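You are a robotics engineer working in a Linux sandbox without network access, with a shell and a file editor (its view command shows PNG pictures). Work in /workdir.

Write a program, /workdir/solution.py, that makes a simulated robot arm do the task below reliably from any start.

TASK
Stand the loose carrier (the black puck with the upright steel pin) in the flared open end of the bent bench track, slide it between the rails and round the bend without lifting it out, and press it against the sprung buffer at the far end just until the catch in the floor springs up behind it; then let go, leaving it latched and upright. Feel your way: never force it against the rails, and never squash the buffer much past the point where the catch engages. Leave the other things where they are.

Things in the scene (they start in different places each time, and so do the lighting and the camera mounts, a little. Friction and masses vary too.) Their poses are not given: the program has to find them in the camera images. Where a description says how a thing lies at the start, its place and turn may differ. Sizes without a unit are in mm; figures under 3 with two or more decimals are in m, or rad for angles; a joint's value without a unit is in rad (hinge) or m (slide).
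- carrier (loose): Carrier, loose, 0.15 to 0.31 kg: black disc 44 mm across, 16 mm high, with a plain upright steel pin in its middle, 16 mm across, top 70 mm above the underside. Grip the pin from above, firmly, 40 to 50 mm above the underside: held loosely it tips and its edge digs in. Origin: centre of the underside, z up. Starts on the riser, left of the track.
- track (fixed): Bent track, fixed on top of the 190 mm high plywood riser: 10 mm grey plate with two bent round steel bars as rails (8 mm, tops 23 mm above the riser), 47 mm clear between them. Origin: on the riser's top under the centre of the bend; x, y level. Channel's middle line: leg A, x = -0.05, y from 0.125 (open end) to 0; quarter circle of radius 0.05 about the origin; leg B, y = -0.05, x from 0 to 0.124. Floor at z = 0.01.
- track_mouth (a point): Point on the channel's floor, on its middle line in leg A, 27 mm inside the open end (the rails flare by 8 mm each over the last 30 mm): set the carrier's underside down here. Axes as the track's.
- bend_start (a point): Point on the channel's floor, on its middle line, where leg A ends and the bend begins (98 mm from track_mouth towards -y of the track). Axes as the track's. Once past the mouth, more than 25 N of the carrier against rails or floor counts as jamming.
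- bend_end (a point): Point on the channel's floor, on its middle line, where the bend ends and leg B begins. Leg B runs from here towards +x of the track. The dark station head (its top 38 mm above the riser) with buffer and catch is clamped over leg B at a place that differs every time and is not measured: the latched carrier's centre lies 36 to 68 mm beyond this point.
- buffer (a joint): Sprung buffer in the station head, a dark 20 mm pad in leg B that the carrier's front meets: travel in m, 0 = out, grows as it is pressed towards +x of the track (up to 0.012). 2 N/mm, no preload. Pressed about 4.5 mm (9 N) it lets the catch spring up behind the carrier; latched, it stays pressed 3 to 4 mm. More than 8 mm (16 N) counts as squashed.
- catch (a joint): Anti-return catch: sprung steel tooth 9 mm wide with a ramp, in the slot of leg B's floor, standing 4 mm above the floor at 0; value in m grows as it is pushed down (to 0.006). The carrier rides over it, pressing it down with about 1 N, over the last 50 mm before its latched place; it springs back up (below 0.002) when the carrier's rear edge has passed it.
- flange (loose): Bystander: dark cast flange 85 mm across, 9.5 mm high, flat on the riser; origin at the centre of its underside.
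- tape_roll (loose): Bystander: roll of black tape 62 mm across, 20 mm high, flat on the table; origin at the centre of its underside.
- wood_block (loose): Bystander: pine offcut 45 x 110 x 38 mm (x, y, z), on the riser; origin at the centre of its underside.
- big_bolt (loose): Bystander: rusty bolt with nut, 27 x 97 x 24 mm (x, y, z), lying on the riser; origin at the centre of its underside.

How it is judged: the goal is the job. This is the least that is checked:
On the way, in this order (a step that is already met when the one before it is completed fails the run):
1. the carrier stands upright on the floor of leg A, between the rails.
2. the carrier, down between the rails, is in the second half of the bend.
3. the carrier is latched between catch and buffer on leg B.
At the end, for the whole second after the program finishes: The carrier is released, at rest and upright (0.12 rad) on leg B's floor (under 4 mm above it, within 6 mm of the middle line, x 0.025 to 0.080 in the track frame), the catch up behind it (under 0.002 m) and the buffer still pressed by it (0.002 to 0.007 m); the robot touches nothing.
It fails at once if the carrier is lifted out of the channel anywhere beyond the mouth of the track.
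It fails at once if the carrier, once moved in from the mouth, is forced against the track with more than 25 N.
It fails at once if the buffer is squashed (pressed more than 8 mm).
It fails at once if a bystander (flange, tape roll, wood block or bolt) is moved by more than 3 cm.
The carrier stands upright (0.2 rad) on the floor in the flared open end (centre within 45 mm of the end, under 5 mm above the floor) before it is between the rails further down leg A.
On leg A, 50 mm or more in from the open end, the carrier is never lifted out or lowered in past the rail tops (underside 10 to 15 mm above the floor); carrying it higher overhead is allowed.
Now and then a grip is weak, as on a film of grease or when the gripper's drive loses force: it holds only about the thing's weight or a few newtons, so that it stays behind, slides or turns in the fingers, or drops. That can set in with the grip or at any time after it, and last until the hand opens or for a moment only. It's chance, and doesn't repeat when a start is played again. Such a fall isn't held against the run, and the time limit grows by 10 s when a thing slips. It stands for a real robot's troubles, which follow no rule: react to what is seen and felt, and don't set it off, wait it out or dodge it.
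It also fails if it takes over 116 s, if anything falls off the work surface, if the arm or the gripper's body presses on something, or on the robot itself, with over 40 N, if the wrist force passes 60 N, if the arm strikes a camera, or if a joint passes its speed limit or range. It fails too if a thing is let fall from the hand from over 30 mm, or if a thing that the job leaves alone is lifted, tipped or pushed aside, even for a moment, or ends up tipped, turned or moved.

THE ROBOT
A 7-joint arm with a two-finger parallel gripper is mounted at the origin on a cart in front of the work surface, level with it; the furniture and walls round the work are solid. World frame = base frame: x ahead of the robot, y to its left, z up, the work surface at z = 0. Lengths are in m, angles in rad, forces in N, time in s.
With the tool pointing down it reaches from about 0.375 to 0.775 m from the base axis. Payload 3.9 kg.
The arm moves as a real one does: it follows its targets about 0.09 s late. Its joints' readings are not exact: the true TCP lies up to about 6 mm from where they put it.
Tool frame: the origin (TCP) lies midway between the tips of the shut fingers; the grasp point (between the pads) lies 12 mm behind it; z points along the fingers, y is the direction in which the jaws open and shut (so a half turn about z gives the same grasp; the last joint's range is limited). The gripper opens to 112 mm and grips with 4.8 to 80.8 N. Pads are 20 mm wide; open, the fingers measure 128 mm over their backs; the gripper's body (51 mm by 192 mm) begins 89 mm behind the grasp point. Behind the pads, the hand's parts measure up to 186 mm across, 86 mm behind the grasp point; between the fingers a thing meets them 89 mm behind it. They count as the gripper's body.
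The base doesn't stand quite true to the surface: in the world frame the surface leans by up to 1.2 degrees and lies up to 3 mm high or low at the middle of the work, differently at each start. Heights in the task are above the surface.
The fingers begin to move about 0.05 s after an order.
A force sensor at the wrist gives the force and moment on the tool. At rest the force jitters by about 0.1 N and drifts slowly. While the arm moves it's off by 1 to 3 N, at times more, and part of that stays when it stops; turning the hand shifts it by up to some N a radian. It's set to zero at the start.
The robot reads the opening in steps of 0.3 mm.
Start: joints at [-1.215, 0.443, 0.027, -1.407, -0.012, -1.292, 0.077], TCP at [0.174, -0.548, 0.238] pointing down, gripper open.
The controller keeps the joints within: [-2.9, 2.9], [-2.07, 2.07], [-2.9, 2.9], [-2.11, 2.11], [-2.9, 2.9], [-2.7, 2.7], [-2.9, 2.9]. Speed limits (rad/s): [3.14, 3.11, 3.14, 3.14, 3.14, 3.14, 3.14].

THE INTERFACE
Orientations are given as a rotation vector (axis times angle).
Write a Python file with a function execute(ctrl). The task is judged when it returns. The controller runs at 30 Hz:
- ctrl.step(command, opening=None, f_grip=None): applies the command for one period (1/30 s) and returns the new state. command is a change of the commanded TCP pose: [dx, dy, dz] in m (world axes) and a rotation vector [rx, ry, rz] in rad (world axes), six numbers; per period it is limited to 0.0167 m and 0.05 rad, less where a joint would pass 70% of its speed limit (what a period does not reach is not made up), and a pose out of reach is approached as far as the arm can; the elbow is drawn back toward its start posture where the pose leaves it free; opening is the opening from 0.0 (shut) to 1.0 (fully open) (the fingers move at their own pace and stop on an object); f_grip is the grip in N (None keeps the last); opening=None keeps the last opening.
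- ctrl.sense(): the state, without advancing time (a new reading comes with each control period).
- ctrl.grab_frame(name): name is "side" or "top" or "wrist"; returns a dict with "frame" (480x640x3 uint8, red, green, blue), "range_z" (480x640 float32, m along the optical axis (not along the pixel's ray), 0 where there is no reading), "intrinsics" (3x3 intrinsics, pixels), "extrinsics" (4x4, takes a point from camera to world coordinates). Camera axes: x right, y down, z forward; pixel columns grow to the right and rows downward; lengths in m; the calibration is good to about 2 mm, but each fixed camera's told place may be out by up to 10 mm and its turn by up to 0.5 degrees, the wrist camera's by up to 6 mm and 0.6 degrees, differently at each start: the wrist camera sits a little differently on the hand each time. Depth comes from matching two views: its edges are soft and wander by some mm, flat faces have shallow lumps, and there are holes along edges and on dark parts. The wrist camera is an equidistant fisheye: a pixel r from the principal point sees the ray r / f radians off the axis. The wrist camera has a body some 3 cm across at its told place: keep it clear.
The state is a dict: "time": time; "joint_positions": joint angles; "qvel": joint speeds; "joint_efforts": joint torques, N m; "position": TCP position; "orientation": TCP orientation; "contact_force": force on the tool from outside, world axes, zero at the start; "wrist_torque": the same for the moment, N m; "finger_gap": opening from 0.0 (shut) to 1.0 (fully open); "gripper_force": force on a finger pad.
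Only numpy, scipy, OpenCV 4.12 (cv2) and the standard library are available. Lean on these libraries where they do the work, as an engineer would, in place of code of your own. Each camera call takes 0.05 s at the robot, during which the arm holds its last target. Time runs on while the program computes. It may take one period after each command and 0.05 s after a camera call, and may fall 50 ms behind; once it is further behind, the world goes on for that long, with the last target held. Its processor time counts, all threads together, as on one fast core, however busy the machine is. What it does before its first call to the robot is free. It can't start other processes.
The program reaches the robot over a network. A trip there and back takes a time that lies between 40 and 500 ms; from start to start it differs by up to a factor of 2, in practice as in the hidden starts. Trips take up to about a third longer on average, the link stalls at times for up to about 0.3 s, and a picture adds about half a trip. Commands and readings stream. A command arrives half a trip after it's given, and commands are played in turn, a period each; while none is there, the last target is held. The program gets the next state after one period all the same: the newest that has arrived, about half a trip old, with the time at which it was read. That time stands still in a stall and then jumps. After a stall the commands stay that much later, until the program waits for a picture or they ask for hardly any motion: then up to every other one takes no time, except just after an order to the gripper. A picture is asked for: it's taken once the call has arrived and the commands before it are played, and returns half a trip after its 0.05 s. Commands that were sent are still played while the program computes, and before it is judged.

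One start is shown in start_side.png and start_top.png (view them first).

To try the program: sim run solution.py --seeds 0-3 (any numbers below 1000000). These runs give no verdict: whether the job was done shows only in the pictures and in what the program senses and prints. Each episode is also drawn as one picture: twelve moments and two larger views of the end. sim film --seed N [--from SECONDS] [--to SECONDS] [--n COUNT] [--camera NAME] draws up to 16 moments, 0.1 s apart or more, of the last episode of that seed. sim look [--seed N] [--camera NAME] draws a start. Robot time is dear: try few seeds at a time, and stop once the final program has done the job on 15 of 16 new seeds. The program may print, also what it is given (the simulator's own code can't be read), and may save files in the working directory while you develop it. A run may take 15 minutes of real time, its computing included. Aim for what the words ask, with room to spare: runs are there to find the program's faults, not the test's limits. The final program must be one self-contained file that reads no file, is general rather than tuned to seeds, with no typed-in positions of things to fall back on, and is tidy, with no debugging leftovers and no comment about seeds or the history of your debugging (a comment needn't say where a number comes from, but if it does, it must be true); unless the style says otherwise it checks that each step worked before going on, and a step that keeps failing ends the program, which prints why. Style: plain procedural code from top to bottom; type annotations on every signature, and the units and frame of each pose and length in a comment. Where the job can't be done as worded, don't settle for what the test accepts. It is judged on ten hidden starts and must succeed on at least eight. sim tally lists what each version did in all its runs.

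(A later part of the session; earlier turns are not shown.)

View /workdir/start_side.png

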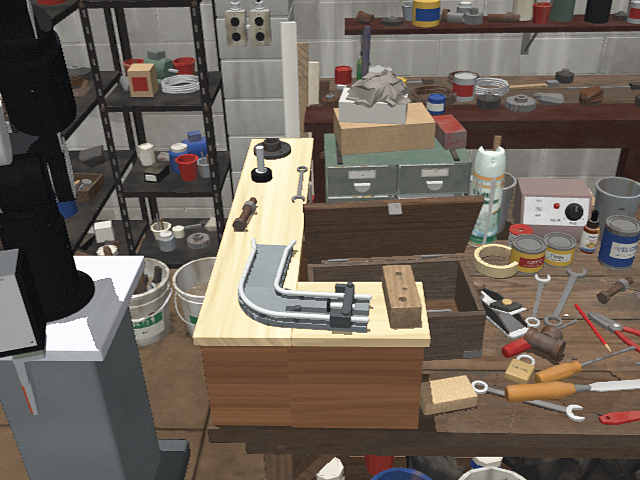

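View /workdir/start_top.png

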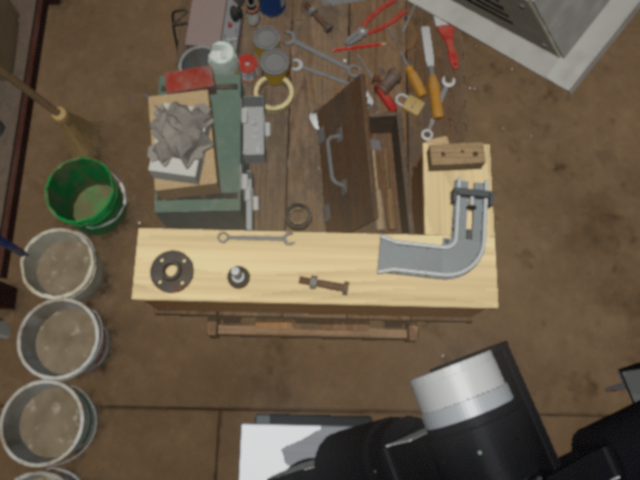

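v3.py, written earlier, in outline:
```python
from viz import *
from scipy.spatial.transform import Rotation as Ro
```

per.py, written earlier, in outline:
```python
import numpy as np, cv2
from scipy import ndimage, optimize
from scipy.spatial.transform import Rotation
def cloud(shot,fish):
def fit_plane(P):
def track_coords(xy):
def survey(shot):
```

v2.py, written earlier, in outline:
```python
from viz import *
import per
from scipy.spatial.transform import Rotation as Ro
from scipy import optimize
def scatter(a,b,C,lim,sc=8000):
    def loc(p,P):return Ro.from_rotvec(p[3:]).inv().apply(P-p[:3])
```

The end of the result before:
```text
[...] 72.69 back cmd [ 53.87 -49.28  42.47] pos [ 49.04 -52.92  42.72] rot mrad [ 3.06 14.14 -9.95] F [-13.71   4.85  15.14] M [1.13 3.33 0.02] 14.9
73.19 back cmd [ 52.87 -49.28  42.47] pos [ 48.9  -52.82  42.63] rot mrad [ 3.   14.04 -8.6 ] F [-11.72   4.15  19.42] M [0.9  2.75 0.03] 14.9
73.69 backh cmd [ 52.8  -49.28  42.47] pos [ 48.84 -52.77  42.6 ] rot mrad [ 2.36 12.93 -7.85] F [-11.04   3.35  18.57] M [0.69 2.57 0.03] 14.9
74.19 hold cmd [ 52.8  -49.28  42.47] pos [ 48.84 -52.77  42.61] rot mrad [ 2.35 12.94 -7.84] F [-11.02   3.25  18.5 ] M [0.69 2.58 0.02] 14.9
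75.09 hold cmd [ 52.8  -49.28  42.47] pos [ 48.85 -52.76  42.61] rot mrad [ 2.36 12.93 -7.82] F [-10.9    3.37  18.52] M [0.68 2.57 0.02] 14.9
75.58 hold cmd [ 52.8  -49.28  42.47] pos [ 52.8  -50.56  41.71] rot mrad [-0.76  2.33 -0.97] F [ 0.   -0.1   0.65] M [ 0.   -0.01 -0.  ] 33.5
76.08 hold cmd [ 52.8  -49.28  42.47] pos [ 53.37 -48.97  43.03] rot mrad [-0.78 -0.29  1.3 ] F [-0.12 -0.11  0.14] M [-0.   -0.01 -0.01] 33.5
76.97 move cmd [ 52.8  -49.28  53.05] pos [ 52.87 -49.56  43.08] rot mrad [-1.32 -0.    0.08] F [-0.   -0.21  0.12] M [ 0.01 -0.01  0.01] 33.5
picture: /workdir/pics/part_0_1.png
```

View /workdir/pics/part_0_1.png

```bash
cd /workdir; cat > v5.py <<'E'
from v3 import *
import per
from v2 import scatter
ims=[cv2.resize(shots[k]['frame'][200:350,200:380,::-1],None,fx=3.5,fy=3.5,interpolation=cv2.INTER_CUBIC) for k in ['g2','a1','b0','b1','b2','b3']]
cv2.imwrite('v.png',np.vstack([np.hstack(ims[:3]),np.hstack(ims[3:])]))
rows=[]
for k in ['g2','b0','b1']:
    f=shots[k];P,C=per.cloud(f,True);s=f['state'];Q=Ro.from_rotvec(s['orientation']).inv().apply(P-s['position'])-off
    a=(np.abs(Q[:,1])<.004);b=np.abs(Q[:,0]-.012)<.003;c=(Q[:,2]>.012)&(Q[:,2]<.024)
    rows.append(np.hstack([scatter(Q[a,0],Q[a,2],C[a],(-.03,.05,-.045,.05),6000),scatter(Q[b,1],Q[b,2],C[b],(-.05,.05,-.045,.05),6000),scatter(Q[c,1],-Q[c,0],C[c],(-.05,.05,-.05,.045),6000)]))
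cv2.imwrite('w.png',np.vstack(rows))
for k in ['b4','b5','b6','b7']:
    f=shots[k];P,C=per.cloud(f,True);s=f['state'];P=P-Ro.from_rotvec(s['orientation']).apply(off);Q=Ro.from_rotvec(p[3:]).inv().apply(P-p[:3])
    a=(np.hypot(Q[:,0]-.048,Q[:,1]+.05)<.015)&(np.abs(Q[:,2]-.08)<.004);print(k,Q[a].mean(0)*1e3,a.sum())
E
python3 v5.py
```

View /workdir/v.png

View /workdir/w.png

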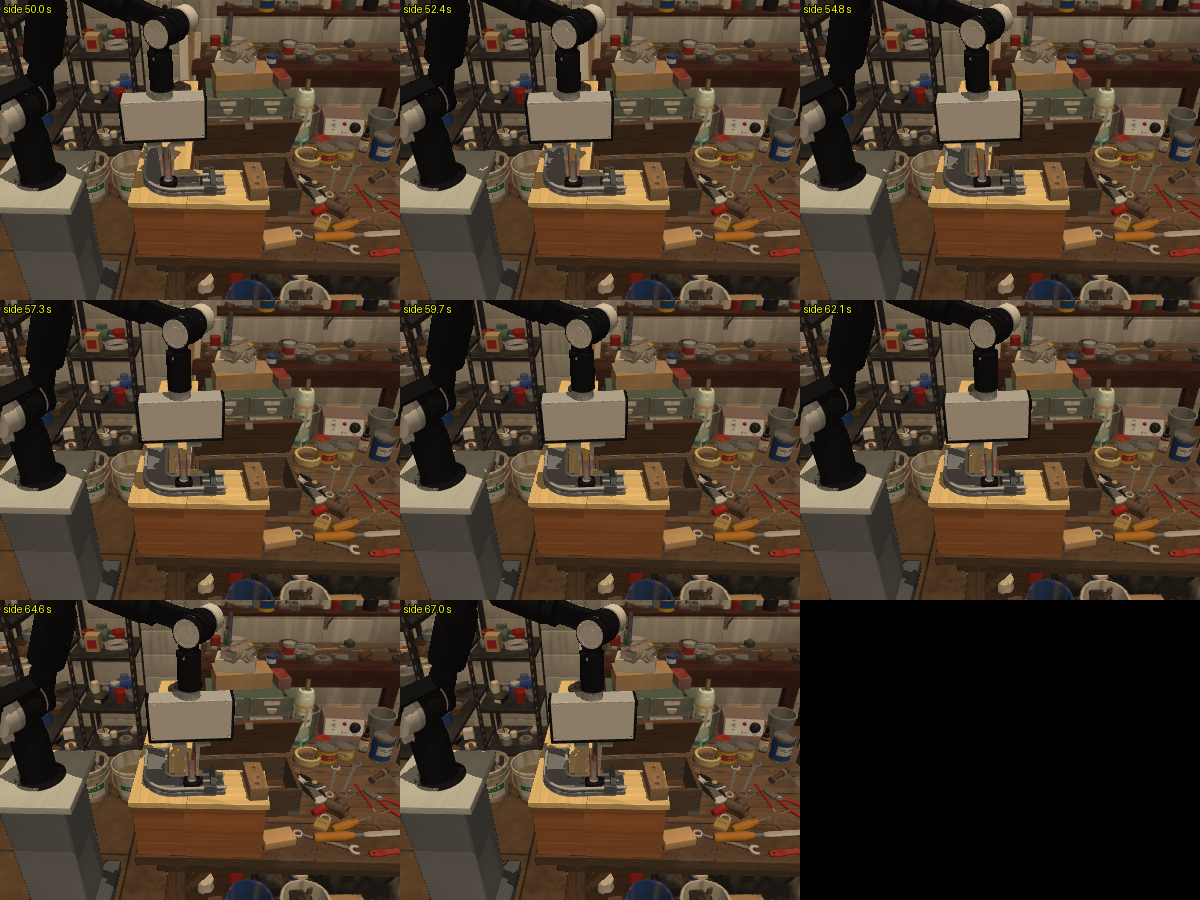

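```text
b4 [ 45.25949438 -52.85785363  78.97348008] 435
b5 [ 44.7652919  -52.18387519  79.18008555] 470
b6 [ 45.66290253 -52.66437555  79.06489257] 420
b7 [ 45.31154087 -52.74192976  78.97811207] 442
```

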